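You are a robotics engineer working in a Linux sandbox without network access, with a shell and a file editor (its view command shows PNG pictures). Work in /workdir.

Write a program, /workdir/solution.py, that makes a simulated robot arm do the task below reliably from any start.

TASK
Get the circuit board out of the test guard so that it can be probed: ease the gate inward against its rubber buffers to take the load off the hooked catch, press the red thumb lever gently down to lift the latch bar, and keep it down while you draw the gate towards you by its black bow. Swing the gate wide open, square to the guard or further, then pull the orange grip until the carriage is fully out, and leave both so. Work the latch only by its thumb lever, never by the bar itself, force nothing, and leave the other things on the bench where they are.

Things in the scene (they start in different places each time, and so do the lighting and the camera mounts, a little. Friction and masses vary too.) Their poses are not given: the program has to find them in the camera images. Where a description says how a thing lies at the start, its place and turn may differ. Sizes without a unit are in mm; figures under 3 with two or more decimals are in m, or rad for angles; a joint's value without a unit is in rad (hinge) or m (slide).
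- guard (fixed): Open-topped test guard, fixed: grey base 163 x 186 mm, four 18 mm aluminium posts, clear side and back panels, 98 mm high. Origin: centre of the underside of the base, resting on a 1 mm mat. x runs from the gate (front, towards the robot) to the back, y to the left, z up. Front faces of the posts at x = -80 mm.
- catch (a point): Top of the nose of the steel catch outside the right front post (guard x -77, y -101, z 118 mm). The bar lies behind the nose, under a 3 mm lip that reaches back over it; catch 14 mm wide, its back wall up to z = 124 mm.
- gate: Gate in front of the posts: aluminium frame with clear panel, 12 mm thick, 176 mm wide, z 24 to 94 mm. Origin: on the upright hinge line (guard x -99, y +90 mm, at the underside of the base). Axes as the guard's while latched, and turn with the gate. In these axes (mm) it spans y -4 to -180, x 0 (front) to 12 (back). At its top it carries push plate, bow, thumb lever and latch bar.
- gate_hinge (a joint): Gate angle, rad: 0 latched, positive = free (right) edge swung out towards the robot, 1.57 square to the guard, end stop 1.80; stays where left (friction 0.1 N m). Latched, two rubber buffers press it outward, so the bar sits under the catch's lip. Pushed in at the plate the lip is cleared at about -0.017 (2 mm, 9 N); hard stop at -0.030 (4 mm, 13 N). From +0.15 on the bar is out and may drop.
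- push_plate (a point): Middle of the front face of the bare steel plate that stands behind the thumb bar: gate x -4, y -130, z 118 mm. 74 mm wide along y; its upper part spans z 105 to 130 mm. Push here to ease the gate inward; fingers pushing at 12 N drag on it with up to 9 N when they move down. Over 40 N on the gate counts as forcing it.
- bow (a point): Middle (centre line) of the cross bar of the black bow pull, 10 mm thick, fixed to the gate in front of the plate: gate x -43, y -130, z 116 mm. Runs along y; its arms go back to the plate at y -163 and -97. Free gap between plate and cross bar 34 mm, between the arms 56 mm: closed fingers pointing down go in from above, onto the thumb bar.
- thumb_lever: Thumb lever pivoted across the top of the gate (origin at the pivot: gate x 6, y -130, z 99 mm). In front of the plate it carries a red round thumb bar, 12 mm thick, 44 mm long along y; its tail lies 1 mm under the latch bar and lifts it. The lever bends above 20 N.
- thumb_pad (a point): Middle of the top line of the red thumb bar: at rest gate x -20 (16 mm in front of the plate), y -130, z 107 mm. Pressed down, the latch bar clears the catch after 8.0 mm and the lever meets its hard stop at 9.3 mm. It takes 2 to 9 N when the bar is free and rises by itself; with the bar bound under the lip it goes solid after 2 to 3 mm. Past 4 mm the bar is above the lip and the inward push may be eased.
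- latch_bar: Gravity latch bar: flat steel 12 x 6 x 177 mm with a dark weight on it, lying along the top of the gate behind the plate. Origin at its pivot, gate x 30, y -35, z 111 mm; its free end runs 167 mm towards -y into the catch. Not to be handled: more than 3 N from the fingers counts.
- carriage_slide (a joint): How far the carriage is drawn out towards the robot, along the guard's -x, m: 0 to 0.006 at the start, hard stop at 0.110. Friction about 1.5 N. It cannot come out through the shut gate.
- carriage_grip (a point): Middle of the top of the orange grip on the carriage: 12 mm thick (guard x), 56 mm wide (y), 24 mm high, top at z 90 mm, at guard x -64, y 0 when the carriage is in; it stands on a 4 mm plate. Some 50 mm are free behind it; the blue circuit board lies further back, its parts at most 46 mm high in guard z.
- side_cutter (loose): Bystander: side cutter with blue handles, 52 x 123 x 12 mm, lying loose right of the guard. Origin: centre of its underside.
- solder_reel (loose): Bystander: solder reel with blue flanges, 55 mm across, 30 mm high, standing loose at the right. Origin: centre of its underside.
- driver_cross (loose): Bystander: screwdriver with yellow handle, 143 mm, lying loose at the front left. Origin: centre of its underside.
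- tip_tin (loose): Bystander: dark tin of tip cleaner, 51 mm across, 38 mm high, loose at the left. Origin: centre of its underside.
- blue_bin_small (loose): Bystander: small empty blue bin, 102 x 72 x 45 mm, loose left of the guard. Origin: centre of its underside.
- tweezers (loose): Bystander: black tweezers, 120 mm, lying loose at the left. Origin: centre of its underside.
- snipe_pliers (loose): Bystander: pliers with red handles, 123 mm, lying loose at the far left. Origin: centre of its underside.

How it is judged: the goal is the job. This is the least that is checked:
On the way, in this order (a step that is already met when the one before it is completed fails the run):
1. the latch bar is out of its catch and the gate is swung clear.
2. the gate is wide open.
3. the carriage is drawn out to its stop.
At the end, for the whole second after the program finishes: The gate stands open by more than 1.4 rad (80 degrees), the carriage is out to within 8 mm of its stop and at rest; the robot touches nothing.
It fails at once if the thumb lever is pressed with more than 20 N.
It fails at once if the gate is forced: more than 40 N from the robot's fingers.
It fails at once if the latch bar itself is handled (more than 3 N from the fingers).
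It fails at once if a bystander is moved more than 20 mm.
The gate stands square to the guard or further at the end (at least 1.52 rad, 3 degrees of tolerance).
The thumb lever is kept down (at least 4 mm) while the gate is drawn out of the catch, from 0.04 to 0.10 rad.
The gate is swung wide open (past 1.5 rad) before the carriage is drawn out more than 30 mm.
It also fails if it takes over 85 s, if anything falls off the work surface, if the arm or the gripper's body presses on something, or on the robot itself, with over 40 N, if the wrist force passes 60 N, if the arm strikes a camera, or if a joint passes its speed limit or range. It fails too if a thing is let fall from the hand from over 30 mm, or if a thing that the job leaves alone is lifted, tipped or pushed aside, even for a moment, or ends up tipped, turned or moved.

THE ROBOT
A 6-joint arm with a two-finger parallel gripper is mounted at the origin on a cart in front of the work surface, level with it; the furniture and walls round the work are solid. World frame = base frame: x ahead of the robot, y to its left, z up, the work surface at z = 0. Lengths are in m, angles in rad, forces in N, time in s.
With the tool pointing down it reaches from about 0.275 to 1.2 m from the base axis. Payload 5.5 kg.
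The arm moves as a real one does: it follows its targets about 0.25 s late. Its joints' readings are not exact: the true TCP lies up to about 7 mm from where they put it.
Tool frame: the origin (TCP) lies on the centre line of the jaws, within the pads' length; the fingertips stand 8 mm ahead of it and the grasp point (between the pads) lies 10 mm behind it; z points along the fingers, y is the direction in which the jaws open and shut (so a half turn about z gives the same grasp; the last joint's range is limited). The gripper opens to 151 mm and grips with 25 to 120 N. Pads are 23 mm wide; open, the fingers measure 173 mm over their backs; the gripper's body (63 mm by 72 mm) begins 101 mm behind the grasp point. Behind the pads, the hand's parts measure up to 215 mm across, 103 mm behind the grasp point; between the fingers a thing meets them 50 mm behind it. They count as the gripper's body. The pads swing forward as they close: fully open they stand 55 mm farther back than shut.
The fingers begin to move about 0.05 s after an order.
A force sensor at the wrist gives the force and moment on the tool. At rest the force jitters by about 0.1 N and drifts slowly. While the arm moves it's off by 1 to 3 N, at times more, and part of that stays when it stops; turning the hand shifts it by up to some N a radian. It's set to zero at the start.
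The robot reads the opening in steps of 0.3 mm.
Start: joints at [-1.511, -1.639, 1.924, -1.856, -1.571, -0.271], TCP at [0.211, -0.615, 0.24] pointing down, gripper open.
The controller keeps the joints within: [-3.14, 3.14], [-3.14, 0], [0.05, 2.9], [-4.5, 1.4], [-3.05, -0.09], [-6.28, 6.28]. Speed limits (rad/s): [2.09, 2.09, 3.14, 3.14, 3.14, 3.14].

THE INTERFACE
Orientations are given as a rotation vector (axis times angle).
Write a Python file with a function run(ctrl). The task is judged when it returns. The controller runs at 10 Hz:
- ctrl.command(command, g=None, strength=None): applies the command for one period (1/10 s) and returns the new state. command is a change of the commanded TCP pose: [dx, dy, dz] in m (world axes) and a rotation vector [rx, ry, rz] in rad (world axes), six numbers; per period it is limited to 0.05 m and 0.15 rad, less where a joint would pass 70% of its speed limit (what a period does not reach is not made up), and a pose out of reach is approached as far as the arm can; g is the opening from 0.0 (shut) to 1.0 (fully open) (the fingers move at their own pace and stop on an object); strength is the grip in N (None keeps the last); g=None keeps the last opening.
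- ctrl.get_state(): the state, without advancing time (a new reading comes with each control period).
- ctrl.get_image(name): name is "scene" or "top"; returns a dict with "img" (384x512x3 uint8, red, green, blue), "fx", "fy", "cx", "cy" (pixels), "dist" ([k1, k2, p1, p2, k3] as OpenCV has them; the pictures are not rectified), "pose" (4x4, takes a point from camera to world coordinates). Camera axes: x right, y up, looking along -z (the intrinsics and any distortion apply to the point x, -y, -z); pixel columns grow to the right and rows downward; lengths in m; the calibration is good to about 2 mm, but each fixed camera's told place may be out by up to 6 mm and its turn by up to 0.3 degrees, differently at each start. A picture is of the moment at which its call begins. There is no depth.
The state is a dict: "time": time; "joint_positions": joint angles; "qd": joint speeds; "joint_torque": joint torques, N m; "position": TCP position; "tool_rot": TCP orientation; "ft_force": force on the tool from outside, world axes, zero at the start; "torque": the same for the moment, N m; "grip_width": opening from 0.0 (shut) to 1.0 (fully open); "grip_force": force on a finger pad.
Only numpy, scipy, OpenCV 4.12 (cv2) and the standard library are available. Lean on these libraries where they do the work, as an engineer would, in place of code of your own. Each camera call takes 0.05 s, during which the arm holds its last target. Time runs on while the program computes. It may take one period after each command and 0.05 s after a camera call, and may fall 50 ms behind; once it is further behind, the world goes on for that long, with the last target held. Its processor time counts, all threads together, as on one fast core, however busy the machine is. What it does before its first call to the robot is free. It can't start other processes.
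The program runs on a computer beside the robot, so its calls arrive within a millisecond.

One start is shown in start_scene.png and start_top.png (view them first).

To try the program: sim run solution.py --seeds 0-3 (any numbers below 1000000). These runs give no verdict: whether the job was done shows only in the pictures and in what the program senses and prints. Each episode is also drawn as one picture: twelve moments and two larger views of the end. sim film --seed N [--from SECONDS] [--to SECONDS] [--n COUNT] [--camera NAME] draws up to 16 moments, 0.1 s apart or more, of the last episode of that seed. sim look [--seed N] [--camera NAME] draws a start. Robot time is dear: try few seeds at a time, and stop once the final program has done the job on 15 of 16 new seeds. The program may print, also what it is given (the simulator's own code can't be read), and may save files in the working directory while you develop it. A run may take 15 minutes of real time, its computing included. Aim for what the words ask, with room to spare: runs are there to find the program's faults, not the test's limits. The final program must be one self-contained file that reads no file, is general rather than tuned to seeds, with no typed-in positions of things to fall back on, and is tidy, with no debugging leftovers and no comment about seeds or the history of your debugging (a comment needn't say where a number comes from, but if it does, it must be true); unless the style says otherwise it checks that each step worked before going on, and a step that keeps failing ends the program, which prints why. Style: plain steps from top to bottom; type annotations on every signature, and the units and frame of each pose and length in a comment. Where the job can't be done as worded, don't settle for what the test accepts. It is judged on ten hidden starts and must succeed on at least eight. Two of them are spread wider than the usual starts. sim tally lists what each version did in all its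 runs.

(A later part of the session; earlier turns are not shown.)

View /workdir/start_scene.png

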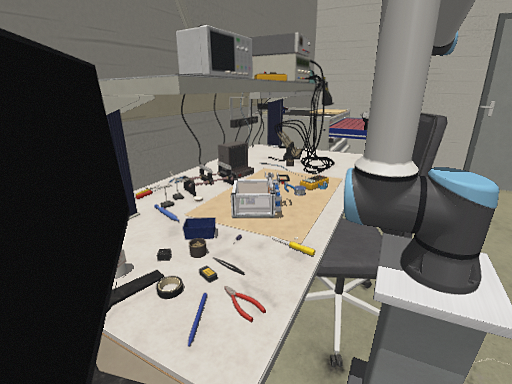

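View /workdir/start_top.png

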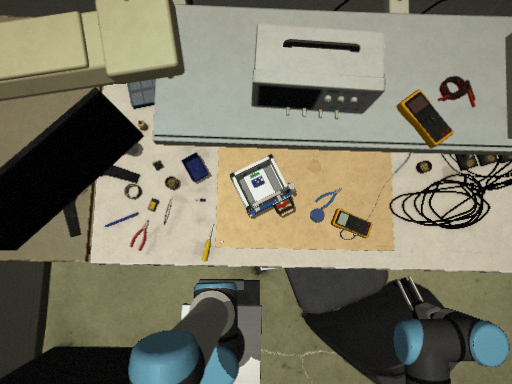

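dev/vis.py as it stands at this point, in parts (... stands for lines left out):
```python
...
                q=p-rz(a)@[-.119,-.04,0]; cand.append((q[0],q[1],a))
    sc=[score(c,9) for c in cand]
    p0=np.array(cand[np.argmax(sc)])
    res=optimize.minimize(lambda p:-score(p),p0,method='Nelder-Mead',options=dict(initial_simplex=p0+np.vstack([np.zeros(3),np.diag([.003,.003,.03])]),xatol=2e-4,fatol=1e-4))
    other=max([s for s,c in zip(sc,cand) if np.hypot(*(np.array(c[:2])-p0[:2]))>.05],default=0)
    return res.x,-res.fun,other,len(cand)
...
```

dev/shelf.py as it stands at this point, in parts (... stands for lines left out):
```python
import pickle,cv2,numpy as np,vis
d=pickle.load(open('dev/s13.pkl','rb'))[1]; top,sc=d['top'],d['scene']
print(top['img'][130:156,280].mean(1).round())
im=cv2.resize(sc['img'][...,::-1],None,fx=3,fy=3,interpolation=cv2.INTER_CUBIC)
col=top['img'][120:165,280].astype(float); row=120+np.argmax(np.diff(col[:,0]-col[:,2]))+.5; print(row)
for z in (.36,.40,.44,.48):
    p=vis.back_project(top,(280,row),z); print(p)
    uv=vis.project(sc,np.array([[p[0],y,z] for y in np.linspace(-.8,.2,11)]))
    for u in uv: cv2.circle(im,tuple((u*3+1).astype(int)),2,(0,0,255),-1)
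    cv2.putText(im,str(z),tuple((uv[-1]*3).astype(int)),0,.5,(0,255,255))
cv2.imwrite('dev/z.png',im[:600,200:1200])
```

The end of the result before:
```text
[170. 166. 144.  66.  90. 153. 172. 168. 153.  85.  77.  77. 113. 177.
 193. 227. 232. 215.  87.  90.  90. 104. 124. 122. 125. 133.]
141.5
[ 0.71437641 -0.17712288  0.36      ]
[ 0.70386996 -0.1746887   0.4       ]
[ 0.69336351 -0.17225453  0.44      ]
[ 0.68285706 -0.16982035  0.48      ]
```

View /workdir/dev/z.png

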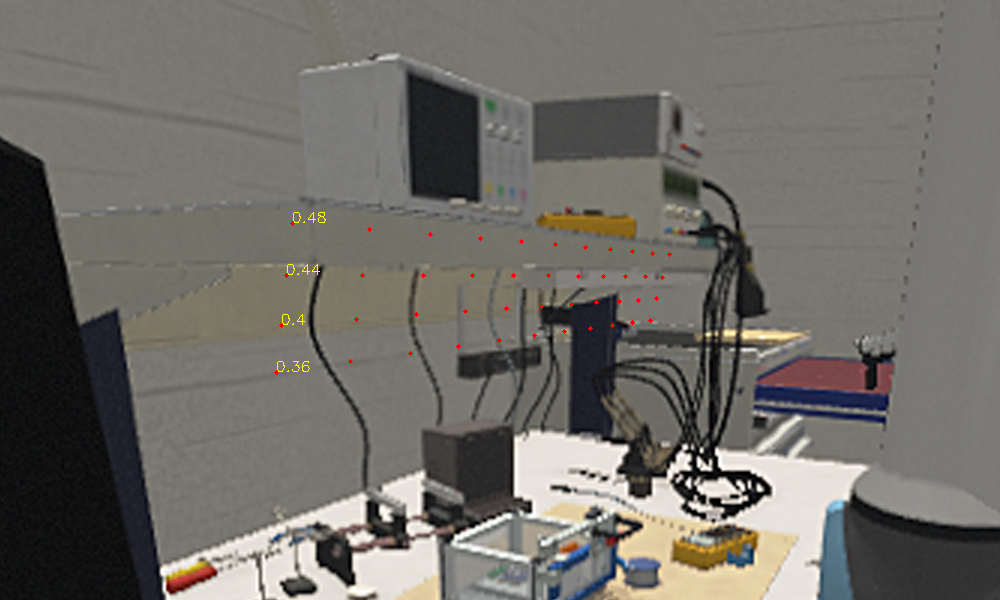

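```bash
cd /workdir; cat > solution.py <<'E'
"""Unlatch the gate of the test guard, swing it open and draw the carriage out.

The top camera finds the guard; three light touches on the bow then take out
the errors of camera and arm. All the work is done with the fingers shut.

Units: world positions in m; points of the guard's or the gate's frame in mm;
angles in rad, forces in N, times in s. A position of the hand is that of the
middle of its fingertips.
"""
from dataclasses import dataclass
from typing import Any, Callable

import cv2
import numpy as np
from numpy.typing import ArrayLike
from scipy import ndimage, optimize
from scipy.spatial.transform import Rotation

Pose = tuple[np.ndarray, Rotation]  # fingertip position (m) and tool orientation, world frame
Shot = dict[str, Any]  # a picture with its calibration, as ctrl.get_image gives it

MM = 1e-3  # m
PERIOD = 0.1  # s
TRIES = 3
X, Y, Z = np.eye(3)

# The shut fingers, mm, tool frame.
TIP_AHEAD = 8.0  # from the TCP to the fingertips
HALF_WIDTH = 11.5  # along x
HALF_THICKNESS = 11.0  # along y
POINT_DOWN = Rotation.from_euler("x", np.pi)

# The guard, mm, guard frame.
MAT_THICKNESS = 1.0
HINGE = np.array([-99.0, 90.0, 0.0])
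GRIP_BACK_X = -58.0  # back face of the orange grip, carriage in
GRIP_TOP_Z = 90.0
CARRIAGE_TRAVEL = 110.0
CLEAR_Z = 160.0  # fingertips at this height pass over everything on the guard

# The gate, mm, gate frame.
PLATE_X = -4.0
BOW_X, BOW_Y = -43.0, -130.0  # middle of the cross bar
BOW_FRONT_X, BOW_LEFT_Y, BOW_TOP_Z = -48.0, -92.0, 121.0  # outer faces
THUMB_BAR = np.array([-20.0, -130.0, 104.0])  # middle of its visible upper half
THUMB_TOP_Z = 107.0
GAP_X = -21.0  # fingers midway between plate and cross bar
PULL_X = -25.5  # fingers against the inside of the cross bar
HOOK_Z = 110.0  # fingertips inside the bow, just above the thumb bar
PRESS_Y, DRAW_Y = -125.0, -136.0  # fingers on the thumb bar before and after the latch lets go

# Gate angles, rad.
LIP_ANGLE = -0.017  # the lifted bar rests against the edge of the catch's lip
CLEAR_ANGLE = 0.22  # the bar is well out of the catch
OPEN_ANGLE = 1.66  # between square and the end stop
SQUARE_ANGLE = np.pi / 2

LEVER_LIMIT = 15.0  # N; the lever bends at 20

# The shut guard seen from above, painted in this order:
# (x from, x to, y from, y to, z) in mm, guard frame, and the colour (red, green, blue).
TAN, GREY, WHITE = (205, 180, 125), (120, 122, 115), (220, 220, 215)
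BLACK, BLUE, RED = (40, 40, 38), (42, 95, 165), (190, 28, 22)
GUARD_PATCHES = [
    ((-88, 80, -90, 90, 98), GREY),  # inside
    ((-71, 72, 77, 90, 98), WHITE),  # rails
    ((-71, 72, -90, -77, 98), WHITE),
    ((67, 80, -84, 84, 98), WHITE),
    ((65, 83, 75, 93, 98), BLACK),  # caps of the posts
    ((65, 83, -93, -75, 98), BLACK),
    ((-80, -62, 75, 93, 98), BLACK),
    ((-80, -62, -93, -75, 98), BLACK),
    ((-99, -87, -90, 86, 94), BLUE),  # top of the gate
    ((-75, -63, -52, 63, 114), WHITE),  # latch bar and its bracket
    ((-99, -82, 44, 64, 105), WHITE),
    ((-113, -75, -46, -34, 104), WHITE),  # thumb lever and thumb bar
    ((-125, -113, -62, -18, 103), RED),
    ((-147, -137, -74, -6, 117), BLACK),  # bow
    ((-143, -103, -78, -68, 117), BLACK),
    ((-143, -103, -12, -2, 117), BLACK),
]


class StepFailed(Exception):
    """A step did not work; the message says why."""


@dataclass(frozen=True)
class Frame:
    """An upright frame: origin in m, world frame; yaw in rad about the world's z."""

    origin: np.ndarray
    yaw: float

    @property
    def turn(self) -> Rotation:
        return Rotation.from_euler("z", self.yaw)

    def to_world(self, point: ArrayLike) -> np.ndarray:
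        """Points in mm, this frame, to m, world frame."""
        return self.origin + self.turn.apply(np.asarray(point, float) * MM)

    def to_local(self, point: np.ndarray) -> np.ndarray:
        """Points in m, world frame, to mm, this frame."""
        return self.turn.inv().apply(point - self.origin) / MM

    def shifted(self, offset: np.ndarray) -> "Frame":
        """The frame moved by an offset in mm along its own axes."""
        return Frame(self.to_world(offset), self.yaw)

    def pose(self, point: ArrayLike, lean: float = 0.0) -> Pose:
        """Fingers down at a point (mm, this frame), jaws along y, wrist leaning (rad) to -x."""
        return self.to_world(point), self.turn * Rotation.from_euler("y", -lean) * POINT_DOWN


def gate_frame(guard: Frame, angle: float) -> Frame:
    """The gate's frame when it stands open by an angle in rad."""
    return Frame(guard.to_world(HINGE), guard.yaw - angle)


# ---------------------------------------------------------------- seeing

def camera_matrix(shot: Shot) -> np.ndarray:
    return np.array([[shot["fx"], 0, shot["cx"]], [0, shot["fy"], shot["cy"]], [0, 0, 1]])


def colours_at(shot: Shot, points: np.ndarray) -> np.ndarray:
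    """The picture's colours at points in m, world frame."""
    in_camera = (points - shot["pose"][:3, 3]) @ shot["pose"][:3, :3] * [1, -1, -1]
    pixels, _ = cv2.projectPoints(in_camera, np.zeros(3), np.zeros(3), camera_matrix(shot), shot["dist"])
    return cv2.remap(shot["img"], pixels.astype(np.float32), None, cv2.INTER_LINEAR)[:, 0].astype(float)


def red_spots(shot: Shot) -> list[np.ndarray]:
    """Red blobs of about the thumb bar's size, placed at its height (m, world frame)."""
    red, green, blue = shot["img"].astype(float).transpose(2, 0, 1)
    mask = (red > 1.8 * green) & (red > 1.8 * blue) & (red > 60)
    _, _, stats, centres = cv2.connectedComponentsWithStats(mask.astype(np.uint8))
    area = stats[:, cv2.CC_STAT_AREA]
    eye, height = shot["pose"][:3, 3], (MAT_THICKNESS + THUMB_BAR[2]) * MM
    spots = []
    for centre in centres[(area >= 10) & (area <= 90)]:
        x, y = cv2.undistortPoints(centre.reshape(1, 1, 2), camera_matrix(shot), shot["dist"]).ravel()
        ray = shot["pose"][:3, :3] @ [x, -y, -1]
        spots.append(eye + ray * (height - eye[2]) / ray[2])
    return spots


def contrasts(colours: np.ndarray) -> np.ndarray:
    """Brightness and two colour differences, normalised so that the lighting drops out."""
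    channels = np.column_stack([colours.mean(axis=1), np.diff(colours, axis=1)])
    channels -= channels.mean(axis=0)
    return channels / (channels.std(axis=0) + 1e-6)


def guard_template() -> tuple[np.ndarray, np.ndarray]:
    """Points (mm, guard frame) on and just around the guard's top, and their contrasts."""
    x, y = np.mgrid[-160:95, -105:105] + 0.5
    colour, z = np.full(x.shape + (3,), TAN, float), np.zeros(x.shape)
    for (x0, x1, y0, y1, top), paint in GUARD_PATCHES:
        inside = (x > x0) & (x < x1) & (y > y0) & (y < y1)
        colour[inside], z[inside] = paint, top
    gap, nearest = ndimage.distance_transform_edt(z == 0, return_indices=True)
    floor = (abs(x) < 59) & (abs(y) < 71)
    used = (gap < 6) & ~floor & (np.indices(x.shape) % 2 == 0).all(axis=0)
    points = np.stack([x, y, z[tuple(nearest)]], axis=-1)
    return points[used], contrasts(ndimage.gaussian_filter(colour, (2, 2, 0))[used])


def find_guard(shot: Shot) -> Frame:
    """Try the template at every red spot and every turn, then refine the best match."""
    points, expected = guard_template()

    def frame(place: np.ndarray) -> Frame:  # place: x, y in m, world frame, and yaw
        return Frame(np.array([place[0], place[1], MAT_THICKNESS * MM]), place[2])

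    def mismatch(place: np.ndarray, stride: int = 1) -> float:
        seen = contrasts(colours_at(shot, frame(place).to_world(points[::stride])))
        return 1.0 - float(np.mean(seen * expected[::stride]))

    guesses = [np.append(Frame(spot, yaw).to_world(-HINGE - THUMB_BAR)[:2], yaw)
               for spot in red_spots(shot) for yaw in np.radians(np.arange(-88, 89, 4))]
    if not guesses:
        raise StepFailed("no red thumb bar is in view")
    guess = min(guesses, key=lambda place: mismatch(place, stride=9))
    simplex = guess + np.vstack([np.zeros(3), np.diag([3 * MM, 3 * MM, 0.03])])
    fit = optimize.minimize(mismatch, guess, method="Nelder-Mead",
                            options={"initial_simplex": simplex, "xatol": 2e-4})
    if fit.fun > 0.45:
        raise StepFailed(f"nothing in view looks like the guard (best match {1 - fit.fun:.2f})")
    return frame(fit.x)


def see_gate_angle(shot: Shot, guard: Frame) -> float:
    """The gate's angle, from where the red thumb bar stands on its circle round the hinge."""
    bar = complex(*THUMB_BAR[:2])
    for spot in red_spots(shot):
        seen = complex(*gate_frame(guard, 0.0).to_local(spot)[:2])
        angle = float(np.angle(bar / seen))
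        if abs(abs(seen) - abs(bar)) < 10 and -0.1 < angle < 1.9:
            return angle
    raise StepFailed("the thumb bar is not to be seen, so the gate's angle is unknown")


# ---------------------------------------------------------------- moving

class Hand:
    """The shut fingers: keeps the commanded pose and moves it under a watch on the force."""

    def __init__(self, ctrl: Any) -> None:
        self.ctrl = ctrl
        self.state = ctrl.get_state()
        self.target: Pose = self.measured()
        self.force_zero = np.zeros(3)  # N, world frame

    def measured(self) -> Pose:
        turn = Rotation.from_rotvec(self.state["tool_rot"])
        return self.state["position"] + turn.apply(TIP_AHEAD * MM * Z), turn

    def tip(self, frame: Frame) -> np.ndarray:
        """Where the fingertips are, mm, in a frame."""
        return frame.to_local(self.measured()[0])

    def aim(self, frame: Frame) -> np.ndarray:
        """Where the fingertips are commanded to be, mm, in a frame."""
        return frame.to_local(self.target[0])

    def force(self, frame: Frame) -> np.ndarray:
        """The force on the fingers, N, along a frame's axes."""
        return frame.turn.inv().apply(self.state["ft_force"] - self.force_zero)

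    def load(self) -> float:
        """The size of the force on the fingers, N."""
        return float(np.linalg.norm(self.state["ft_force"] - self.force_zero))

    def step(self, pose: Pose) -> None:
        """Command a pose for one period."""
        (old_tip, old_turn), (tip, turn) = self.target, pose
        ahead = TIP_AHEAD * MM * Z
        shift = tip - turn.apply(ahead) - (old_tip - old_turn.apply(ahead))
        self.state = self.ctrl.command(np.append(shift, (turn * old_turn.inv()).as_rotvec()), 0.0, 40.0)
        self.target = pose

    def hold(self, seconds: float) -> None:
        for _ in range(round(seconds / PERIOD)):
            self.step(self.target)

    def tare(self) -> None:
        """Come to rest, touching nothing, and take the force there as zero."""
        self.hold(0.4)
        readings = []
        for _ in range(2):
            self.step(self.target)
            readings.append(self.state["ft_force"])
        self.force_zero = np.mean(readings, axis=0)

    def follow(self, path: Callable[[float], Pose], seconds: float, limit: float, what: str) -> None:
        """Run smoothly along path(0..1); halt and fail if the force passes a limit in N."""
        for phase in np.linspace(0, np.pi, round(seconds / PERIOD) + 1)[1:]:
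            self.step(path((1 - np.cos(phase)) / 2))
            if self.load() > limit:
                load = self.load()
                self.step(self.measured())
                raise StepFailed(f"met {load:.0f} N while {what}")

    def move(self, pose: Pose, seconds: float, limit: float = 20.0, what: str = "moving") -> None:
        """Go straight to a pose."""
        tip, turn = self.target
        shift, twist = pose[0] - tip, (pose[1] * turn.inv()).as_rotvec()
        self.follow(lambda u: (tip + u * shift, Rotation.from_rotvec(u * twist) * turn), seconds, limit, what)

    def creep(self, frame: Frame, way: np.ndarray, speed: float, reach: float, until: Callable[[], bool]) -> bool:
        """Go along a frame's axis at a speed in mm/s, for at most reach mm; tell if until() came true."""
        stride = frame.turn.apply(way) * speed * PERIOD * MM
        for _ in range(round(reach / (speed * PERIOD))):
            self.step((self.target[0] + stride, self.target[1]))
            if until():
                return True
        return False

    def touch(self, frame: Frame, way: np.ndarray, speed: float, reach: float, what: str,
              firmness: float = 2.0) -> np.ndarray:
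        """Creep until something resists with firmness N; back off; give the fingertips' place then (mm, frame)."""
        def resisted() -> bool:
            return bool(-self.force(frame) @ way > firmness)

        self.tare()
        end = self.aim(frame) @ way + reach
        while self.creep(frame, way, speed, end - self.aim(frame) @ way, resisted):
            contact = self.tip(frame)
            self.step((frame.to_world(contact - way), self.target[1]))
            if resisted():  # the arm lags, so a true contact outlasts this period; noise does not
                self.hold(0.1)
                return contact
        raise StepFailed(f"did not feel {what}")


def swing(hand: Hand, guard: Frame, angles: tuple[float, float], point: ArrayLike,
          seconds: float, limit: float, what: str) -> None:
    """Turn with the gate between two angles, while the fingertips go to a point (mm, gate frame)."""
    start = hand.aim(gate_frame(guard, angles[0]))

    def path(u: float) -> Pose:
        return gate_frame(guard, np.interp(u, (0, 1), angles)).pose(start + u * (point - start))

    hand.follow(path, seconds, limit, what)


def lift(hand: Hand, frame: Frame, z: float, seconds: float) -> None:
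    """Go straight up to a height in mm above a frame's origin."""
    x, y, _ = hand.aim(frame)
    hand.move((frame.to_world((x, y, z)), hand.target[1]), seconds, 30.0, "lifting the hand")


# ---------------------------------------------------------------- the steps

def feel_for_guard(hand: Hand, guard: Frame) -> Frame:
    """Touch the bow's front, top and left side; give the guard's frame as the arm reads it."""
    gate = gate_frame(guard, 0.0)
    front_x, left_y = BOW_FRONT_X - HALF_WIDTH, BOW_LEFT_Y + HALF_THICKNESS  # fingers in contact
    margin = 24.0  # mm, more than the errors of camera and arm together

    hand.move(gate.pose((front_x - margin, BOW_Y, CLEAR_Z)), 2.5)
    hand.move(gate.pose((front_x - margin, BOW_Y, 104)), 0.9)
    contact = hand.touch(gate, X, 8.0, 2 * margin, "the front of the bow")
    gate = gate.shifted((contact[0] - front_x) * X)

    hand.move(gate.pose((front_x - 5, BOW_Y, BOW_TOP_Z + 14)), 0.7)
    hand.move(gate.pose((BOW_X, BOW_Y, BOW_TOP_Z + 10)), 0.6)
    contact = hand.touch(gate, -Z, 4.0, 21.0, "the top of the bow")
    gate = gate.shifted((contact[2] - BOW_TOP_Z) * Z)

    lift(hand, gate, BOW_TOP_Z + 10, 0.4)
    hand.move(gate.pose((-32, left_y + margin, BOW_TOP_Z + 10)), 0.9)
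    hand.move(gate.pose((-32, left_y + margin, 108)), 0.6)
    contact = hand.touch(gate, -Y, 7.0, 2 * margin, "the side of the bow")
    gate = gate.shifted((contact[1] - left_y) * Y)

    hand.move(gate.pose((-32, left_y + 5, 140)), 0.7)
    return gate.shifted(-HINGE)


def enter_bow(hand: Hand, gate: Frame, seconds: float) -> None:
    """Take so many seconds to get above the bow, then lower the fingers into it."""
    hand.move(gate.pose((GAP_X, PRESS_Y, 135)), seconds)
    hand.tare()
    hand.move(gate.pose((GAP_X, PRESS_Y, HOOK_Z + 1)), 1.4, 6.0, "entering the bow")


def ease_gate_in(hand: Hand, gate: Frame) -> None:
    """Push the plate in by about 3 mm: past the lip, short of the gate's hard stop."""
    hand.move(gate.pose((GAP_X, PRESS_Y, HOOK_Z + 1)), 0.3)
    hand.tare()
    push_x = PLATE_X - HALF_WIDTH + 3.9  # the arm yields some of this
    hand.move(gate.pose((push_x, PRESS_Y, HOOK_Z + 1)), 1.5, 28.0, "easing the gate inward")
    hand.hold(0.3)
    if -hand.force(gate)[0] < 9.0:
        raise StepFailed(f"the buffers push back with only {-hand.force(gate)[0]:.1f} N")


def lift_bar_past_lip(hand: Hand, gate: Frame) -> None:
    """Slide down the plate and press the lever some 6 mm."""
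    hand.creep(gate, -Z, 3.0, 3.6, lambda: hand.load() > 32.0)
    drag = hand.force(gate)[2]  # the plate's friction alone: the thumb bar is not reached yet
    reach = hand.aim(gate)[2] - (THUMB_TOP_Z - 6.5)
    if hand.creep(gate, -Z, 3.0, reach, lambda: hand.force(gate)[2] - drag > 11.0):
        hand.step(hand.measured())
        raise StepFailed("the thumb lever is solid: the bar is still bound under the lip")
    hand.hold(0.2)


def slide_to_cross_bar(hand: Hand, gate: Frame) -> None:
    """With the lever held, give up the push and bring the fingers to the bow's cross bar."""
    _, y, z = hand.aim(gate)
    hand.move(gate.pose((GAP_X + 1, y, z)), 1.2, 32.0, "giving up the push")
    hand.creep(gate, -X, 3.0, 1.2, lambda: False)
    drag = hand.force(gate)[0]  # the thumb bar's friction alone
    hand.creep(gate, -X, 3.0, 7.0, lambda: hand.force(gate)[0] - drag > 2.5)
    # Stand just off the cross bar, so that no pull jams the latch bar against the lip.
    hand.step(gate.pose((hand.tip(gate)[0] + 0.8, y, z)))
    hand.hold(0.3)


def press_lever_home(hand: Hand, gate: Frame) -> None:
    """Creep on down to just short of the lever's stop."""
    def depth() -> float:
        return THUMB_TOP_Z - hand.tip(gate)[2]

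    hand.creep(gate, -Z, 1.3, 5.0, lambda: depth() > 9.0 or hand.force(gate)[2] > LEVER_LIMIT)
    if hand.force(gate)[2] > LEVER_LIMIT:
        hand.step(hand.measured())
    if depth() < 8.4:
        raise StepFailed(f"the thumb lever went down only {depth():.1f} mm")


def unlatch(hand: Hand, guard: Frame) -> None:
    """With the fingers in the bow: work the latch and draw the gate out of its catch."""
    gate = gate_frame(guard, 0.0)
    try:
        ease_gate_in(hand, gate)
        lift_bar_past_lip(hand, gate)
        slide_to_cross_bar(hand, gate)
        press_lever_home(hand, gate)
        # The freed gate springs ahead of the fingers. Sliding along the thumb bar breaks
        # their hold on it, so that they catch up with the cross bar and pull on that.
        held = np.array([PULL_X, DRAW_Y, THUMB_TOP_Z - 8.0])
        swing(hand, guard, (LIP_ANGLE, 0.03), held, 2.0, 18.0, "drawing the gate off the catch")
    except StepFailed:
        lift(hand, gate, HOOK_Z + 1, 1.0)
        raise


def open_gate(hand: Hand, guard: Frame, angle: float) -> None:
    """With the fingers in the bow and the gate at an angle: pull it wide open and let go."""
    hooked = np.array([PULL_X, BOW_Y, HOOK_Z])
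    swing(hand, guard, (angle, OPEN_ANGLE), hooked, 4.5, 15.0, "swinging the gate")
    hand.hold(0.4)
    gate = gate_frame(guard, OPEN_ANGLE)
    hand.move(gate.pose((GAP_X, BOW_Y, HOOK_Z)), 0.5)
    lift(hand, gate, CLEAR_Z, 1.0)


def draw_carriage(hand: Hand, guard: Frame) -> None:
    """Hook the fingers behind the orange grip and pull until the carriage's stop is felt."""
    lean = 0.21  # rad; keeps the wrist from under the shelf while the fingers are in the guard
    behind_x, z = GRIP_BACK_X + 25.0, GRIP_TOP_Z - 13.0
    stop_x = GRIP_BACK_X - CARRIAGE_TRAVEL + HALF_WIDTH
    hand.move(guard.pose((behind_x, 0, CLEAR_Z), lean), 2.2)
    hand.move(guard.pose((behind_x, 0, GRIP_TOP_Z + 12), lean), 0.8)
    try:
        hand.tare()
        hand.move(guard.pose((behind_x, 0, z), lean), 1.0, 8.0, "reaching behind the grip")
        hand.move(guard.pose((stop_x + 8, 0, z)), 3.2, 15.0, "drawing the carriage")
        contact = hand.touch(guard, -X, 5.0, 16.0, "the carriage's stop", firmness=4.0)
        if abs(contact[0] - stop_x) > 5.0:
            raise StepFailed(f"the carriage halted {contact[0] - stop_x:.0f} mm from where its stop should be")
    finally:
        hand.move((guard.to_world(hand.aim(guard) + 6 * X), hand.target[1]), 0.5, 30.0, "leaving the grip")
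        lift(hand, guard, CLEAR_Z, 1.0)


def attempt(name: str, step: Callable[[], Any]) -> Any:
    """Run a step until it works, a few times at most."""
    for _ in range(TRIES):
        try:
            return step()
        except StepFailed as failure:
            print(f"{name}: {failure}")
    raise StepFailed(f"{name} failed {TRIES} times")


def do_job(ctrl: Any) -> None:
    hand = Hand(ctrl)
    start_tip, start_turn = hand.target

    # 1. Find the guard, by sight and then by touch.
    seen_guard = attempt("finding the guard", lambda: find_guard(ctrl.get_image("top")))
    guard = feel_for_guard(hand, seen_guard)
    aside = (start_tip + gate_frame(guard, 0.0).to_world((BOW_X, BOW_Y, CLEAR_Z))) / 2, start_turn

    def look_at_gate() -> float:
        hand.move(aside, 2.2)
        hand.hold(0.3)
        return attempt("looking at the gate", lambda: see_gate_angle(ctrl.get_image("top"), seen_guard))

    # 2. Unlatch the gate, keep the lever down until the bar is well out, then let it rise.
    enter_bow(hand, gate_frame(guard, 0.0), 0.8)
    attempt("unlatching", lambda: unlatch(hand, guard))
    held = hand.aim(gate_frame(guard, 0.03))
    swing(hand, guard, (0.03, CLEAR_ANGLE), held, 1.8, 18.0, "drawing the gate clear")
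    lift(hand, guard, HOOK_Z, 0.8)

    # 3. Swing the gate wide open, and see that it is.
    open_gate(hand, guard, CLEAR_ANGLE)
    angle = look_at_gate()
    if angle < SQUARE_ANGLE:
        enter_bow(hand, gate_frame(guard, angle), 2.2)
        open_gate(hand, guard, angle)
        angle = look_at_gate()
    if angle < SQUARE_ANGLE:
        raise StepFailed(f"the gate will not stay square to the guard: it stands at {angle:.2f} rad")

    # 4. Draw the carriage out, stand clear, and see that the gate is still open.
    attempt("drawing the carriage", lambda: draw_carriage(hand, guard))
    angle = look_at_gate()
    if angle < SQUARE_ANGLE:
        raise StepFailed(f"the gate has moved back to {angle:.2f} rad")
    print(f"Done: the gate stands at {angle:.2f} rad and the carriage is at its stop.")


def run(ctrl: Any) -> None:
    try:
        do_job(ctrl)
    except StepFailed as failure:
        print(f"Stopped: {failure}")
E
cat > dev/mk.py <<'E'
src=open('/workdir/solution.py').read()
open('/workdir/dev/trace.py','w').write(src+'''

import pickle
_run=run
def run(ctrl):
    log=[];ph=['start'];info={};shots=[]
    class W:
        def get_state(s): return ctrl.get_state()
        def get_image(s,n): r=ctrl.get_image(n); shots.append(r); return r
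        def command(s,*a): return ctrl.command(*a)
    st=Hand.step
    def step(self,pose):
        st(self,pose); log.append((ph[-1],self.state['time'],pose[0],self.measured()[0],self.state['ft_force']-self.force_zero,self.state['joint_positions']))
    Hand.step=step
    G=globals()
    def wrap(n):
        f=G[n]
        def g(*a,**k):
            ph.append(n if n!='swing' else a[-1])
            try:
                r=f(*a,**k); info.setdefault(n,[]).append(r); return r
            finally: ph.pop()
        G[n]=g
    for n in 'find_guard feel_for_guard enter_bow ease_gate_in lift_bar_past_lip slide_to_cross_bar press_lever_home swing draw_carriage see_gate_angle'.split(): wrap(n)
    tc=Hand.touch
    def touch(self,*a,**k):
        r=tc(self,*a,**k); info['last_touch']=r; return r
    Hand.touch=touch
    try: _run(W())
    finally:
        sg=info['find_guard'][0]; g=info.get('feel_for_guard',[sg])[0]; gate=gate_frame(g,0.)
        k=int(abs(shots[0]['pose'][0,3])*1e7)%100000
        rows=[(p,t,*gate.to_local(a),*gate.to_local(m),*gate.turn.inv().apply(f),*q) for p,t,a,m,f,q in log]
        pickle.dump((rows,shots,(sg.origin,sg.yaw)),open(f'/workdir/dev/t_{k}.pkl','wb'))
        print('id',k,'guard',sg.origin[:2].round(3),round(sg.yaw,2),'corr',sg.to_local(g.origin).round(1),'angles',np.round(info.get('see_gate_angle',[]),3),'stop',info.get('last_touch',np.zeros(3))[0].round(1))
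        for p in dict.fromkeys(r[0] for r in rows):
            A=np.array([r[1:] for r in rows if r[0]==p]); F=A[:,7:10]
            print(f'{p[:30]:30s} t {A[0,0]:.1f}-{A[-1,0]:.1f} Fmin {F.min(0).round(1)} Fmax {F.max(0).round(1)} end {A[-1,4:7].round(1)} {F[-1].round(1)}')
''')
E
cat > dev/show.py <<'E'
import pickle,sys
rows=pickle.load(open(f'/workdir/dev/t_{sys.argv[1]}.pkl','rb'))[0]
for r in rows:
    if float(sys.argv[2])<=r[1]<=float(sys.argv[3]): print(r[0][:10],' '.join('%.1f'%x for x in r[1:11]))
E
python3 dev/mk.py; sim run dev/trace.py --seeds 13
```

```text
seed 13: ran (62.71 s, 0.36 s of it while the program computed)
  peaks (forces smoothed over 0.04 s; joint_speed as a share of its limit): {'wrist_N': 21.52, 'joint_speed': 0.26}
  printed:
    Done: the gate stands at 1.66 rad and the carriage is at its stop.
    id 53769 guard [ 0.689 -0.205] -0.09 corr [-2.3 -4.3  5. ] angles [1.657 1.657] stop -154.8
    feel_for_guard                 t 0.5-18.9 Fmin [-8.1 -2.6 -1.4] Fmax [2.6 7.  7.7] end [-31.9 -77.2 130.9] [ 0.2 -0.2  0.1]
    enter_bow                      t 19.0-21.7 Fmin [-0.5 -0.9 -0.4] Fmax [0.7 1.7 1.4] end [ -21.  -125.   113.2] [ 0.1 -0.1  0. ]
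    ease_gate_in                   t 21.8-24.4 Fmin [-15.2  -0.1  -0.9] Fmax [0.4 0.6 9.8] end [ -12.6 -125.   110.9] [-15.2   0.4   9.8]
    lift_bar_past_lip              t 24.5-28.1 Fmin [-15.8  -0.5  10.1] Fmax [-13.3   1.1  15.8] end [ -12.2 -125.3  100.9] [-13.3  -0.2  12.1]
    slide_to_cross_bar             t 28.2-31.2 Fmin [-13.8  -1.4  -1.7] Fmax [ 6.6  0.4 12.8] end [ -22.8 -125.1  100.7] [-4.2  0.1  4.5]
    press_lever_home               t 31.3-33.6 Fmin [-4.9 -0.3  3. ] Fmax [-1.7  0.5  4.6] end [ -22.3 -125.1   97.9] [-1.7  0.3  3.7]
    drawing the gate off the catch t 33.7-35.6 Fmin [-1.7  0.5  0.2] Fmax [1.5 3.1 4.1] end [ -29.  -134.6   99. ] [1.5 2.7 0.2]
    drawing the gate clear         t 35.7-37.4 Fmin [ 0.3  1.6 -0.7] Fmax [2.5 2.9 1.5] end [ -52.9 -127.6   99.2] [1.2 2.3 1.1]
    start                          t 37.5-61.4 Fmin [-2.3 -1.9 -2.4] Fmax [1.8 2.9 3.4] end [-189.4 -332.8  192.8] [-2.2  0.8  2.1]
    swinging the gate              t 38.3-42.7 Fmin [-1.8 -1.4 -1.8] Fmax [1.2 0.9 0.8] end [-127.8   35.1  110. ] [-1.2  0.3  0. ]
    draw_carriage                  t 47.3-58.9 Fmin [ -3.3  -1.4 -10.6] Fmax [12.3  1.9  2.6] end [-48.5 -90.2 146.3] [-3.3  0.2  2.2]
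seed 13 drawn, picture: /workdir/pics/film_22_13.png
1 run
```

View /workdir/pics/film_22_13.png

```bash
cd /workdir; python3 dev/show.py 53769 28 39.5;  python3 dev/show.py 53769 51.5 58.5
```

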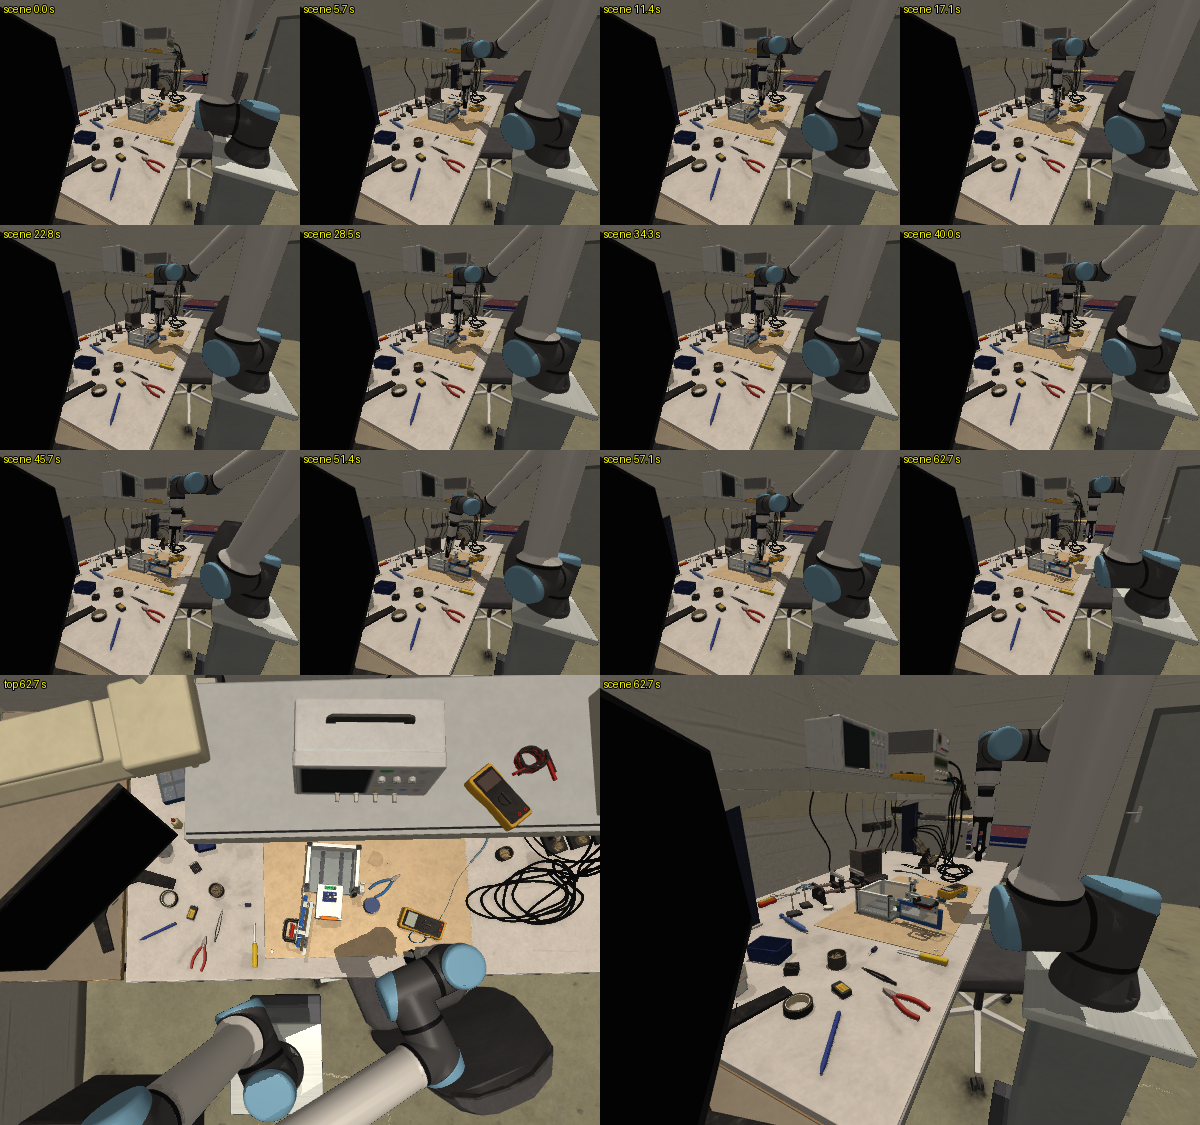

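```text
lift_bar_p 28.0 -11.6 -125.0 100.5 -12.2 -125.3 101.1 -13.8 -0.3 12.9
lift_bar_p 28.1 -11.6 -125.0 100.5 -12.2 -125.3 100.9 -13.3 -0.2 12.1
slide_to_c 28.2 -11.7 -125.0 100.5 -12.2 -125.3 100.8 -13.8 -0.3 12.8
slide_to_c 28.3 -12.2 -125.0 100.5 -12.3 -125.3 100.8 -13.4 -0.6 12.5
slide_to_c 28.4 -12.8 -125.0 100.5 -12.4 -125.4 100.7 -12.8 -1.1 11.5
slide_to_c 28.5 -13.7 -125.0 100.5 -12.7 -125.4 100.7 -11.7 -0.9 10.9
slide_to_c 28.6 -14.7 -125.0 100.5 -13.2 -125.4 100.7 -10.0 -1.1 9.8
slide_to_c 28.7 -15.8 -125.0 100.5 -13.9 -125.3 100.8 -7.2 -1.4 6.5
slide_to_c 28.8 -16.9 -125.0 100.5 -14.2 -125.2 100.8 1.8 -0.2 2.2
slide_to_c 28.9 -17.9 -125.0 100.5 -15.1 -125.2 100.9 1.9 -0.5 2.3
slide_to_c 29.0 -18.8 -125.0 100.5 -16.1 -125.2 100.9 2.0 -0.2 1.8
slide_to_c 29.1 -19.4 -125.0 100.5 -17.0 -125.2 100.9 1.9 -0.7 1.7
slide_to_c 29.2 -19.9 -125.0 100.5 -17.9 -125.2 100.9 1.6 -0.2 1.7
slide_to_c 29.3 -20.0 -125.0 100.5 -18.6 -125.2 100.9 1.9 -0.3 1.2
slide_to_c 29.4 -20.3 -125.0 100.5 -19.0 -125.2 100.9 1.9 -0.1 1.4
slide_to_c 29.5 -20.6 -125.0 100.5 -19.4 -125.2 100.9 1.9 -0.2 1.3
slide_to_c 29.6 -20.9 -125.0 100.5 -19.8 -125.2 100.9 2.0 -0.2 1.3
slide_to_c 29.7 -21.2 -125.0 100.5 -20.1 -125.2 100.9 2.0 -0.4 1.4
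slide_to_c 29.8 -21.5 -125.0 100.5 -20.4 -125.2 100.9 1.9 -0.1 1.3
slide_to_c 29.9 -21.8 -125.0 100.5 -20.7 -125.2 100.9 2.0 -0.0 1.3
slide_to_c 30.0 -22.1 -125.0 100.5 -21.0 -125.2 100.9 1.8 -0.1 1.6
slide_to_c 30.1 -22.4 -125.0 100.5 -21.3 -125.2 100.9 1.8 -0.1 1.3
slide_to_c 30.2 -22.7 -125.0 100.5 -21.6 -125.2 100.9 1.9 -0.1 1.5
slide_to_c 30.3 -23.0 -125.0 100.5 -21.9 -125.2 100.9 1.9 -0.3 1.2
slide_to_c 30.4 -23.3 -125.0 100.5 -22.2 -125.2 100.9 2.1 -0.1 1.4
slide_to_c 30.5 -23.6 -125.0 100.5 -22.5 -125.2 100.9 1.8 -0.1 1.2
slide_to_c 30.6 -23.9 -125.0 100.5 -22.8 -125.2 100.9 2.1 -0.2 1.4
slide_to_c 30.7 -24.2 -125.0 100.5 -23.0 -125.2 100.9 2.7 -0.3 1.2
slide_to_c 30.8 -24.5 -125.0 100.5 -23.2 -125.2 100.9 5.3 -0.3 -0.5
slide_to_c 30.9 -22.4 -125.0 100.5 -23.3 -125.2 101.0 6.6 -0.3 -1.7
slide_to_c 31.0 -22.4 -125.0 100.5 -23.1 -125.1 100.9 1.8 0.4 1.6
slide_to_c 31.1 -22.4 -125.0 100.5 -22.9 -125.1 100.8 -2.4 0.3 4.2
slide_to_c 31.2 -22.4 -125.0 100.5 -22.8 -125.1 100.7 -4.2 0.1 4.5
press_leve 31.3 -22.4 -125.0 100.4 -22.7 -125.1 100.6 -4.5 -0.1 4.4
press_leve 31.4 -22.4 -125.0 100.2 -22.6 -125.1 100.6 -4.6 -0.2 4.5
press_leve 31.5 -22.4 -125.0 100.1 -22.6 -125.1 100.5 -4.5 0.0 4.6
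press_leve 31.6 -22.4 -125.0 100.0 -22.6 -125.1 100.4 -4.7 -0.3 4.4
press_leve 31.7 -22.4 -125.0 99.9 -22.6 -125.1 100.3 -4.7 -0.2 4.4
press_leve 31.8 -22.4 -125.0 99.7 -22.6 -125.1 100.1 -4.6 -0.2 4.4
press_leve 31.9 -22.4 -125.0 99.6 -22.6 -125.1 100.0 -4.9 -0.2 4.5
press_leve 32.0 -22.4 -125.0 99.5 -22.6 -125.1 99.9 -4.7 -0.3 4.5
press_leve 32.1 -22.4 -125.0 99.3 -22.6 -125.1 99.7 -4.6 -0.3 4.4
press_leve 32.2 -22.4 -125.0 99.2 -22.6 -125.1 99.6 -4.6 -0.3 4.4
press_leve 32.3 -22.4 -125.0 99.1 -22.6 -125.1 99.5 -4.0 -0.2 4.2
press_leve 32.4 -22.4 -125.0 98.9 -22.5 -125.1 99.4 -4.0 -0.1 4.4
press_leve 32.5 -22.4 -125.0 98.8 -22.5 -125.1 99.2 -3.8 -0.2 4.4
press_leve 32.6 -22.4 -125.0 98.7 -22.6 -125.1 99.1 -3.9 -0.1 4.2
press_leve 32.7 -22.4 -125.0 98.6 -22.6 -125.1 99.0 -4.1 -0.1 4.4
press_leve 32.8 -22.4 -125.0 98.4 -22.6 -125.1 98.8 -4.1 -0.2 4.3
press_leve 32.9 -22.4 -125.0 98.3 -22.5 -125.1 98.7 -2.5 0.1 3.0
press_leve 33.0 -22.4 -125.0 98.2 -22.4 -125.1 98.6 -1.7 0.3 3.5
press_leve 33.1 -22.4 -125.0 98.0 -22.3 -125.1 98.5 -1.7 0.4 3.9
press_leve 33.2 -22.4 -125.0 97.9 -22.3 -125.1 98.4 -1.7 0.5 3.8
press_leve 33.3 -22.4 -125.0 97.8 -22.3 -125.1 98.3 -1.8 0.5 3.8
press_leve 33.4 -22.4 -125.0 97.6 -22.3 -125.1 98.1 -1.7 0.2 3.7
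press_leve 33.5 -22.4 -125.0 97.5 -22.3 -125.1 98.0 -1.8 0.4 3.7
press_leve 33.6 -22.4 -125.0 97.4 -22.3 -125.1 97.9 -1.7 0.3 3.7
drawing th 33.7 -22.4 -125.1 97.4 -22.3 -125.1 97.8 -1.7 0.5 3.5
drawing th 33.8 -22.6 -125.3 97.4 -22.3 -125.2 97.7 -1.7 0.5 4.0
drawing th 33.9 -22.8 -125.6 97.5 -22.4 -125.2 97.7 -1.4 0.9 4.1
drawing th 34.0 -23.0 -126.0 97.5 -22.4 -125.3 97.7 -0.4 1.7 3.8
drawing th 34.1 -23.4 -126.5 97.6 -22.5 -125.5 97.7 0.4 3.1 3.7
drawing th 34.2 -23.8 -127.1 97.7 -22.8 -125.8 97.8 0.5 3.0 2.9
drawing th 34.3 -24.2 -127.8 97.8 -23.1 -126.3 97.8 0.3 2.6 2.9
drawing th 34.4 -24.8 -128.6 97.9 -23.4 -126.9 97.9 0.5 2.7 2.8
drawing th 34.5 -25.3 -129.3 98.1 -23.8 -127.5 98.0 0.3 2.7 2.7
drawing th 34.6 -25.9 -130.1 98.2 -24.3 -128.2 98.2 0.9 2.4 2.8
drawing th 34.7 -26.4 -130.9 98.3 -24.8 -129.0 98.3 0.5 3.1 2.5
drawing th 34.8 -27.0 -131.7 98.4 -25.3 -129.8 98.4 0.6 2.4 2.5
drawing th 34.9 -27.5 -132.4 98.6 -25.9 -130.5 98.5 0.9 2.7 2.5
drawing th 35.0 -28.0 -133.1 98.7 -26.4 -131.3 98.7 1.0 2.5 2.0
drawing th 35.1 -28.5 -133.7 98.8 -27.0 -132.1 98.7 1.0 1.6 1.3
drawing th 35.2 -28.8 -134.2 98.8 -27.6 -132.8 98.8 0.5 1.2 0.8
drawing th 35.3 -29.2 -134.6 98.9 -28.1 -133.4 98.9 0.4 0.7 0.7
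drawing th 35.4 -29.4 -134.9 99.0 -28.5 -133.9 98.9 0.3 0.7 0.4
drawing th 35.5 -29.5 -135.1 99.0 -28.8 -134.4 99.0 0.9 1.6 0.6
drawing th 35.6 -29.6 -135.2 99.0 -29.0 -134.6 99.0 1.5 2.7 0.2
drawing th 35.7 -29.8 -135.1 99.0 -29.2 -134.8 99.1 1.5 2.4 0.5
drawing th 35.8 -30.3 -135.0 99.0 -29.3 -134.9 99.1 1.7 2.7 0.4
drawing th 35.9 -31.3 -134.8 99.0 -29.7 -134.9 99.1 1.5 2.4 0.2
drawing th 36.0 -32.6 -134.5 99.0 -30.2 -134.8 99.1 1.7 2.0 -0.6
drawing th 36.1 -34.1 -134.1 99.0 -31.0 -134.6 99.1 2.1 2.1 0.3
drawing th 36.2 -36.0 -133.6 99.0 -32.2 -134.4 99.1 2.1 2.0 0.3
drawing th 36.3 -38.0 -133.1 99.0 -33.6 -134.0 99.1 1.8 2.9 0.7
drawing th 36.4 -40.1 -132.4 99.0 -35.3 -133.6 99.1 1.7 2.9 0.0
drawing th 36.5 -42.3 -131.8 99.0 -37.2 -133.0 99.1 2.5 2.2 -0.7
drawing th 36.6 -44.4 -131.0 99.0 -39.2 -132.4 99.1 1.9 2.2 -0.1
drawing th 36.7 -46.5 -130.3 99.0 -41.2 -131.9 99.2 0.5 1.6 1.1
drawing th 36.8 -48.5 -129.6 99.0 -43.4 -131.2 99.2 1.7 2.7 1.1
drawing th 36.9 -50.2 -128.9 99.0 -45.4 -130.5 99.2 1.4 2.1 0.2
drawing th 37.0 -51.7 -128.3 99.0 -47.3 -129.8 99.2 0.3 2.0 0.9
drawing th 37.1 -52.9 -127.8 99.0 -49.1 -129.2 99.2 0.8 2.4 1.5
drawing th 37.2 -53.8 -127.5 99.0 -50.6 -128.5 99.2 1.2 2.2 1.3
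drawing th 37.3 -54.4 -127.2 99.0 -51.9 -128.0 99.2 1.0 2.4 1.2
drawing th 37.4 -54.6 -127.2 99.0 -52.9 -127.6 99.2 1.2 2.3 1.1
start 37.5 -54.6 -127.2 99.4 -53.6 -127.3 99.2 1.5 2.5 1.0
start 37.6 -54.6 -127.2 100.6 -53.9 -127.2 99.4 1.2 2.7 1.5
start 37.7 -54.6 -127.2 102.4 -54.2 -127.1 99.9 1.1 2.6 0.9
start 37.8 -54.6 -127.2 104.5 -54.2 -127.1 100.9 0.9 2.4 1.5
start 37.9 -54.6 -127.2 106.6 -54.2 -127.1 102.4 0.4 1.8 1.6
start 38.0 -54.6 -127.2 108.4 -54.2 -127.1 104.2 1.1 2.3 1.7
start 38.1 -54.6 -127.2 109.6 -54.2 -127.1 106.1 0.8 1.5 1.8
start 38.2 -54.6 -127.2 110.0 -54.5 -127.2 107.5 -0.6 -0.1 -1.1
swinging t 38.3 -54.8 -127.1 110.0 -54.5 -127.2 108.7 -0.1 -0.1 -0.8
swinging t 38.4 -55.4 -126.7 110.0 -54.6 -127.1 109.3 -0.2 -0.3 -1.1
swinging t 38.5 -56.5 -126.2 110.0 -54.9 -127.0 109.7 -0.4 -0.2 -0.7
swinging t 38.6 -58.1 -125.5 110.0 -55.5 -126.7 109.9 0.5 -0.2 -1.1
swinging t 38.7 -60.0 -124.5 110.0 -56.5 -126.2 109.9 0.2 -0.5 -0.9
swinging t 38.8 -62.3 -123.3 110.0 -57.9 -125.6 110.0 1.0 -0.8 -1.3
swinging t 38.9 -65.0 -121.8 110.0 -59.6 -124.7 110.0 1.1 -0.7 -0.9
swinging t 39.0 -68.0 -120.0 110.0 -61.8 -123.6 110.1 1.2 -0.8 -0.8
swinging t 39.1 -71.3 -117.9 110.0 -64.3 -122.2 110.1 0.9 -0.5 -1.0
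swinging t 39.2 -74.8 -115.6 110.0 -67.1 -120.5 110.1 -1.0 -1.3 -0.7
swinging t 39.3 -78.6 -112.9 110.0 -70.3 -118.5 110.1 0.3 -0.8 -0.5
swinging t 39.4 -82.6 -109.8 110.0 -73.7 -116.3 110.1 0.2 -1.2 -1.3
draw_carri 51.6 66.0 -90.0 79.4 66.0 -90.0 87.1 -0.3 0.4 -0.3
draw_carri 51.7 66.0 -90.0 77.6 66.0 -90.0 83.8 -0.2 0.3 0.1
draw_carri 51.8 66.0 -90.0 77.0 66.0 -90.0 81.1 0.7 0.3 0.0
draw_carri 51.9 65.7 -90.0 77.0 65.9 -90.0 79.2 0.2 -0.2 -0.4
draw_carri 52.0 64.9 -90.0 77.0 65.8 -90.0 78.1 0.1 -0.0 -0.1
draw_carri 52.1 63.5 -90.0 77.0 65.5 -90.0 77.5 0.2 -0.1 0.1
draw_carri 52.2 61.6 -90.0 77.0 64.7 -90.0 77.2 -0.0 0.0 -0.0
draw_carri 52.3 59.2 -90.0 77.0 63.5 -90.0 77.1 -0.3 0.1 -0.0
draw_carri 52.4 56.3 -90.0 77.0 61.8 -90.0 77.0 -0.2 0.1 -0.6
draw_carri 52.5 52.9 -90.0 77.0 59.6 -90.0 77.0 0.7 -0.1 0.3
draw_carri 52.6 49.1 -90.0 77.0 56.9 -90.0 77.0 0.6 -0.1 0.0
draw_carri 52.7 44.9 -90.0 77.0 53.8 -90.0 77.1 2.6 -0.3 -0.9
draw_carri 52.8 40.3 -90.0 77.0 50.2 -90.0 77.0 2.3 0.0 -0.9
draw_carri 52.9 35.5 -90.0 77.0 46.2 -90.0 77.0 1.7 0.7 -1.1
draw_carri 53.0 30.3 -90.0 77.0 41.8 -90.0 77.0 2.0 0.6 -1.0
draw_carri 53.1 25.0 -90.0 77.0 37.1 -90.0 77.0 1.6 1.2 -1.6
draw_carri 53.2 19.5 -90.0 77.0 32.2 -90.0 77.0 2.2 -0.1 -0.9
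draw_carri 53.3 13.9 -90.0 77.0 27.0 -90.0 77.0 1.8 0.3 -2.0
draw_carri 53.4 8.3 -90.0 77.0 21.6 -90.0 77.0 1.7 0.2 -1.8
draw_carri 53.5 2.6 -90.0 77.0 16.1 -90.0 77.0 2.3 -0.6 -1.9
draw_carri 53.6 -3.0 -90.0 77.0 10.5 -90.0 77.0 2.4 0.0 -1.2
draw_carri 53.7 -8.5 -90.0 77.0 4.9 -90.0 77.0 2.1 0.3 -0.6
draw_carri 53.8 -13.8 -90.0 77.0 -0.7 -90.0 77.0 2.1 -0.2 -1.4
draw_carri 53.9 -19.0 -90.0 77.0 -6.2 -90.0 77.0 2.6 0.1 -2.0
draw_carri 54.0 -23.8 -90.0 77.0 -11.5 -90.0 77.0 2.3 0.5 -1.8
draw_carri 54.1 -28.4 -90.0 77.0 -16.7 -90.0 77.0 2.5 -0.4 -0.5
draw_carri 54.2 -32.6 -90.0 77.0 -21.6 -90.0 77.0 1.7 0.3 -1.6
draw_carri 54.3 -36.4 -90.0 77.0 -26.2 -90.0 77.0 1.7 0.9 -2.1
draw_carri 54.4 -39.8 -90.0 77.0 -30.5 -90.0 77.0 2.1 0.6 -1.9
draw_carri 54.5 -42.7 -90.0 77.0 -34.4 -90.0 77.0 2.1 0.7 -0.8
draw_carri 54.6 -45.1 -90.0 77.0 -37.9 -90.0 77.0 1.9 0.4 -1.3
draw_carri 54.7 -47.0 -90.0 77.0 -41.0 -90.0 77.0 1.7 0.5 -0.7
draw_carri 54.8 -48.4 -90.0 77.0 -43.5 -90.0 77.0 1.5 0.2 -2.3
draw_carri 54.9 -49.2 -90.0 77.0 -45.6 -90.0 77.0 1.4 0.3 -1.6
draw_carri 55.0 -49.5 -90.0 77.0 -47.2 -90.0 77.0 1.2 -0.2 -1.5
draw_carri 55.1 -49.5 -90.0 77.0 -48.2 -90.0 77.0 1.4 -0.3 -1.0
draw_carri 55.2 -49.5 -90.0 77.0 -48.8 -90.0 77.0 2.0 -0.2 -1.4
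draw_carri 55.3 -49.5 -90.0 77.0 -49.1 -90.0 77.0 1.9 -0.4 -1.6
draw_carri 55.4 -49.5 -90.0 77.0 -49.3 -90.0 77.0 2.0 -0.3 -1.6
draw_carri 55.5 -49.5 -90.0 77.0 -49.3 -90.0 77.0 2.1 -0.4 -1.7
draw_carri 55.6 -49.5 -90.0 77.0 -49.4 -90.0 77.0 2.0 -0.4 -1.7
draw_carri 55.7 -50.0 -90.0 77.0 -49.4 -90.0 77.0 0.2 0.1 0.2
draw_carri 55.8 -50.5 -90.0 77.0 -49.6 -90.0 77.0 -0.1 0.1 -0.1
draw_carri 55.9 -51.0 -90.0 77.0 -49.9 -90.0 77.0 -0.0 -0.1 0.2
draw_carri 56.0 -51.5 -90.0 77.0 -50.3 -90.0 77.0 -0.2 0.2 -0.1
draw_carri 56.1 -52.0 -90.0 77.0 -50.8 -90.0 77.0 0.2 0.1 0.1
draw_carri 56.2 -52.5 -90.0 77.0 -51.3 -90.0 77.0 -0.0 0.0 -0.1
draw_carri 56.3 -53.0 -90.0 77.0 -51.7 -90.0 77.0 0.2 0.4 -0.0
draw_carri 56.4 -53.5 -90.0 77.0 -52.2 -90.0 77.0 -0.2 0.3 0.1
draw_carri 56.5 -54.0 -90.0 77.0 -52.7 -90.0 77.0 0.0 0.4 0.1
draw_carri 56.6 -54.5 -90.0 77.0 -53.2 -90.0 77.0 0.0 0.3 0.1
draw_carri 56.7 -55.0 -90.0 77.0 -53.7 -90.0 77.0 0.3 0.1 0.3
draw_carri 56.8 -55.5 -90.0 77.0 -54.2 -90.0 77.0 -0.2 -0.0 0.3
draw_carri 56.9 -56.0 -90.0 77.0 -54.7 -90.0 77.0 -0.5 0.2 -0.0
draw_carri 57.0 -56.5 -90.0 77.0 -55.2 -90.0 77.0 -0.2 -0.2 0.3
draw_carri 57.1 -57.0 -90.0 77.0 -55.7 -90.0 77.0 2.9 0.0 -1.6
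draw_carri 57.2 -57.5 -90.0 77.0 -55.8 -90.0 77.1 8.6 -0.4 -6.9
draw_carri 57.3 -54.8 -90.0 77.1 -55.9 -90.0 77.1 12.3 -1.1 -10.6
draw_carri 57.4 -54.8 -90.0 77.1 -55.7 -89.9 77.1 5.3 0.2 -4.4
draw_carri 57.5 -54.2 -90.0 77.1 -55.5 -90.0 77.0 -1.4 0.6 2.0
draw_carri 57.6 -52.7 -90.0 77.1 -55.0 -90.0 77.1 -1.6 0.7 2.0
draw_carri 57.7 -50.9 -90.0 77.1 -54.1 -90.0 77.1 -1.6 0.4 1.9
draw_carri 57.8 -49.4 -90.0 77.1 -52.9 -90.0 77.1 -1.5 -0.1 1.9
draw_carri 57.9 -48.8 -90.0 77.1 -51.5 -90.0 77.1 -1.4 0.9 2.0
draw_carri 58.0 -48.8 -90.0 79.1 -50.3 -90.0 77.2 -2.0 0.2 1.6
draw_carri 58.1 -48.8 -90.0 85.0 -49.7 -90.0 77.9 -1.9 0.3 1.3
draw_carri 58.2 -48.8 -90.0 94.2 -49.3 -90.0 80.5 -1.9 0.5 1.3
draw_carri 58.3 -48.8 -90.0 105.7 -49.1 -89.9 85.6 -2.0 0.8 2.4
draw_carri 58.4 -48.8 -90.0 118.6 -48.9 -90.0 93.4 -1.8 0.4 1.6
draw_carri 58.5 -48.8 -90.0 131.4 -48.8 -90.1 103.4 -2.0 0.5 2.2
```

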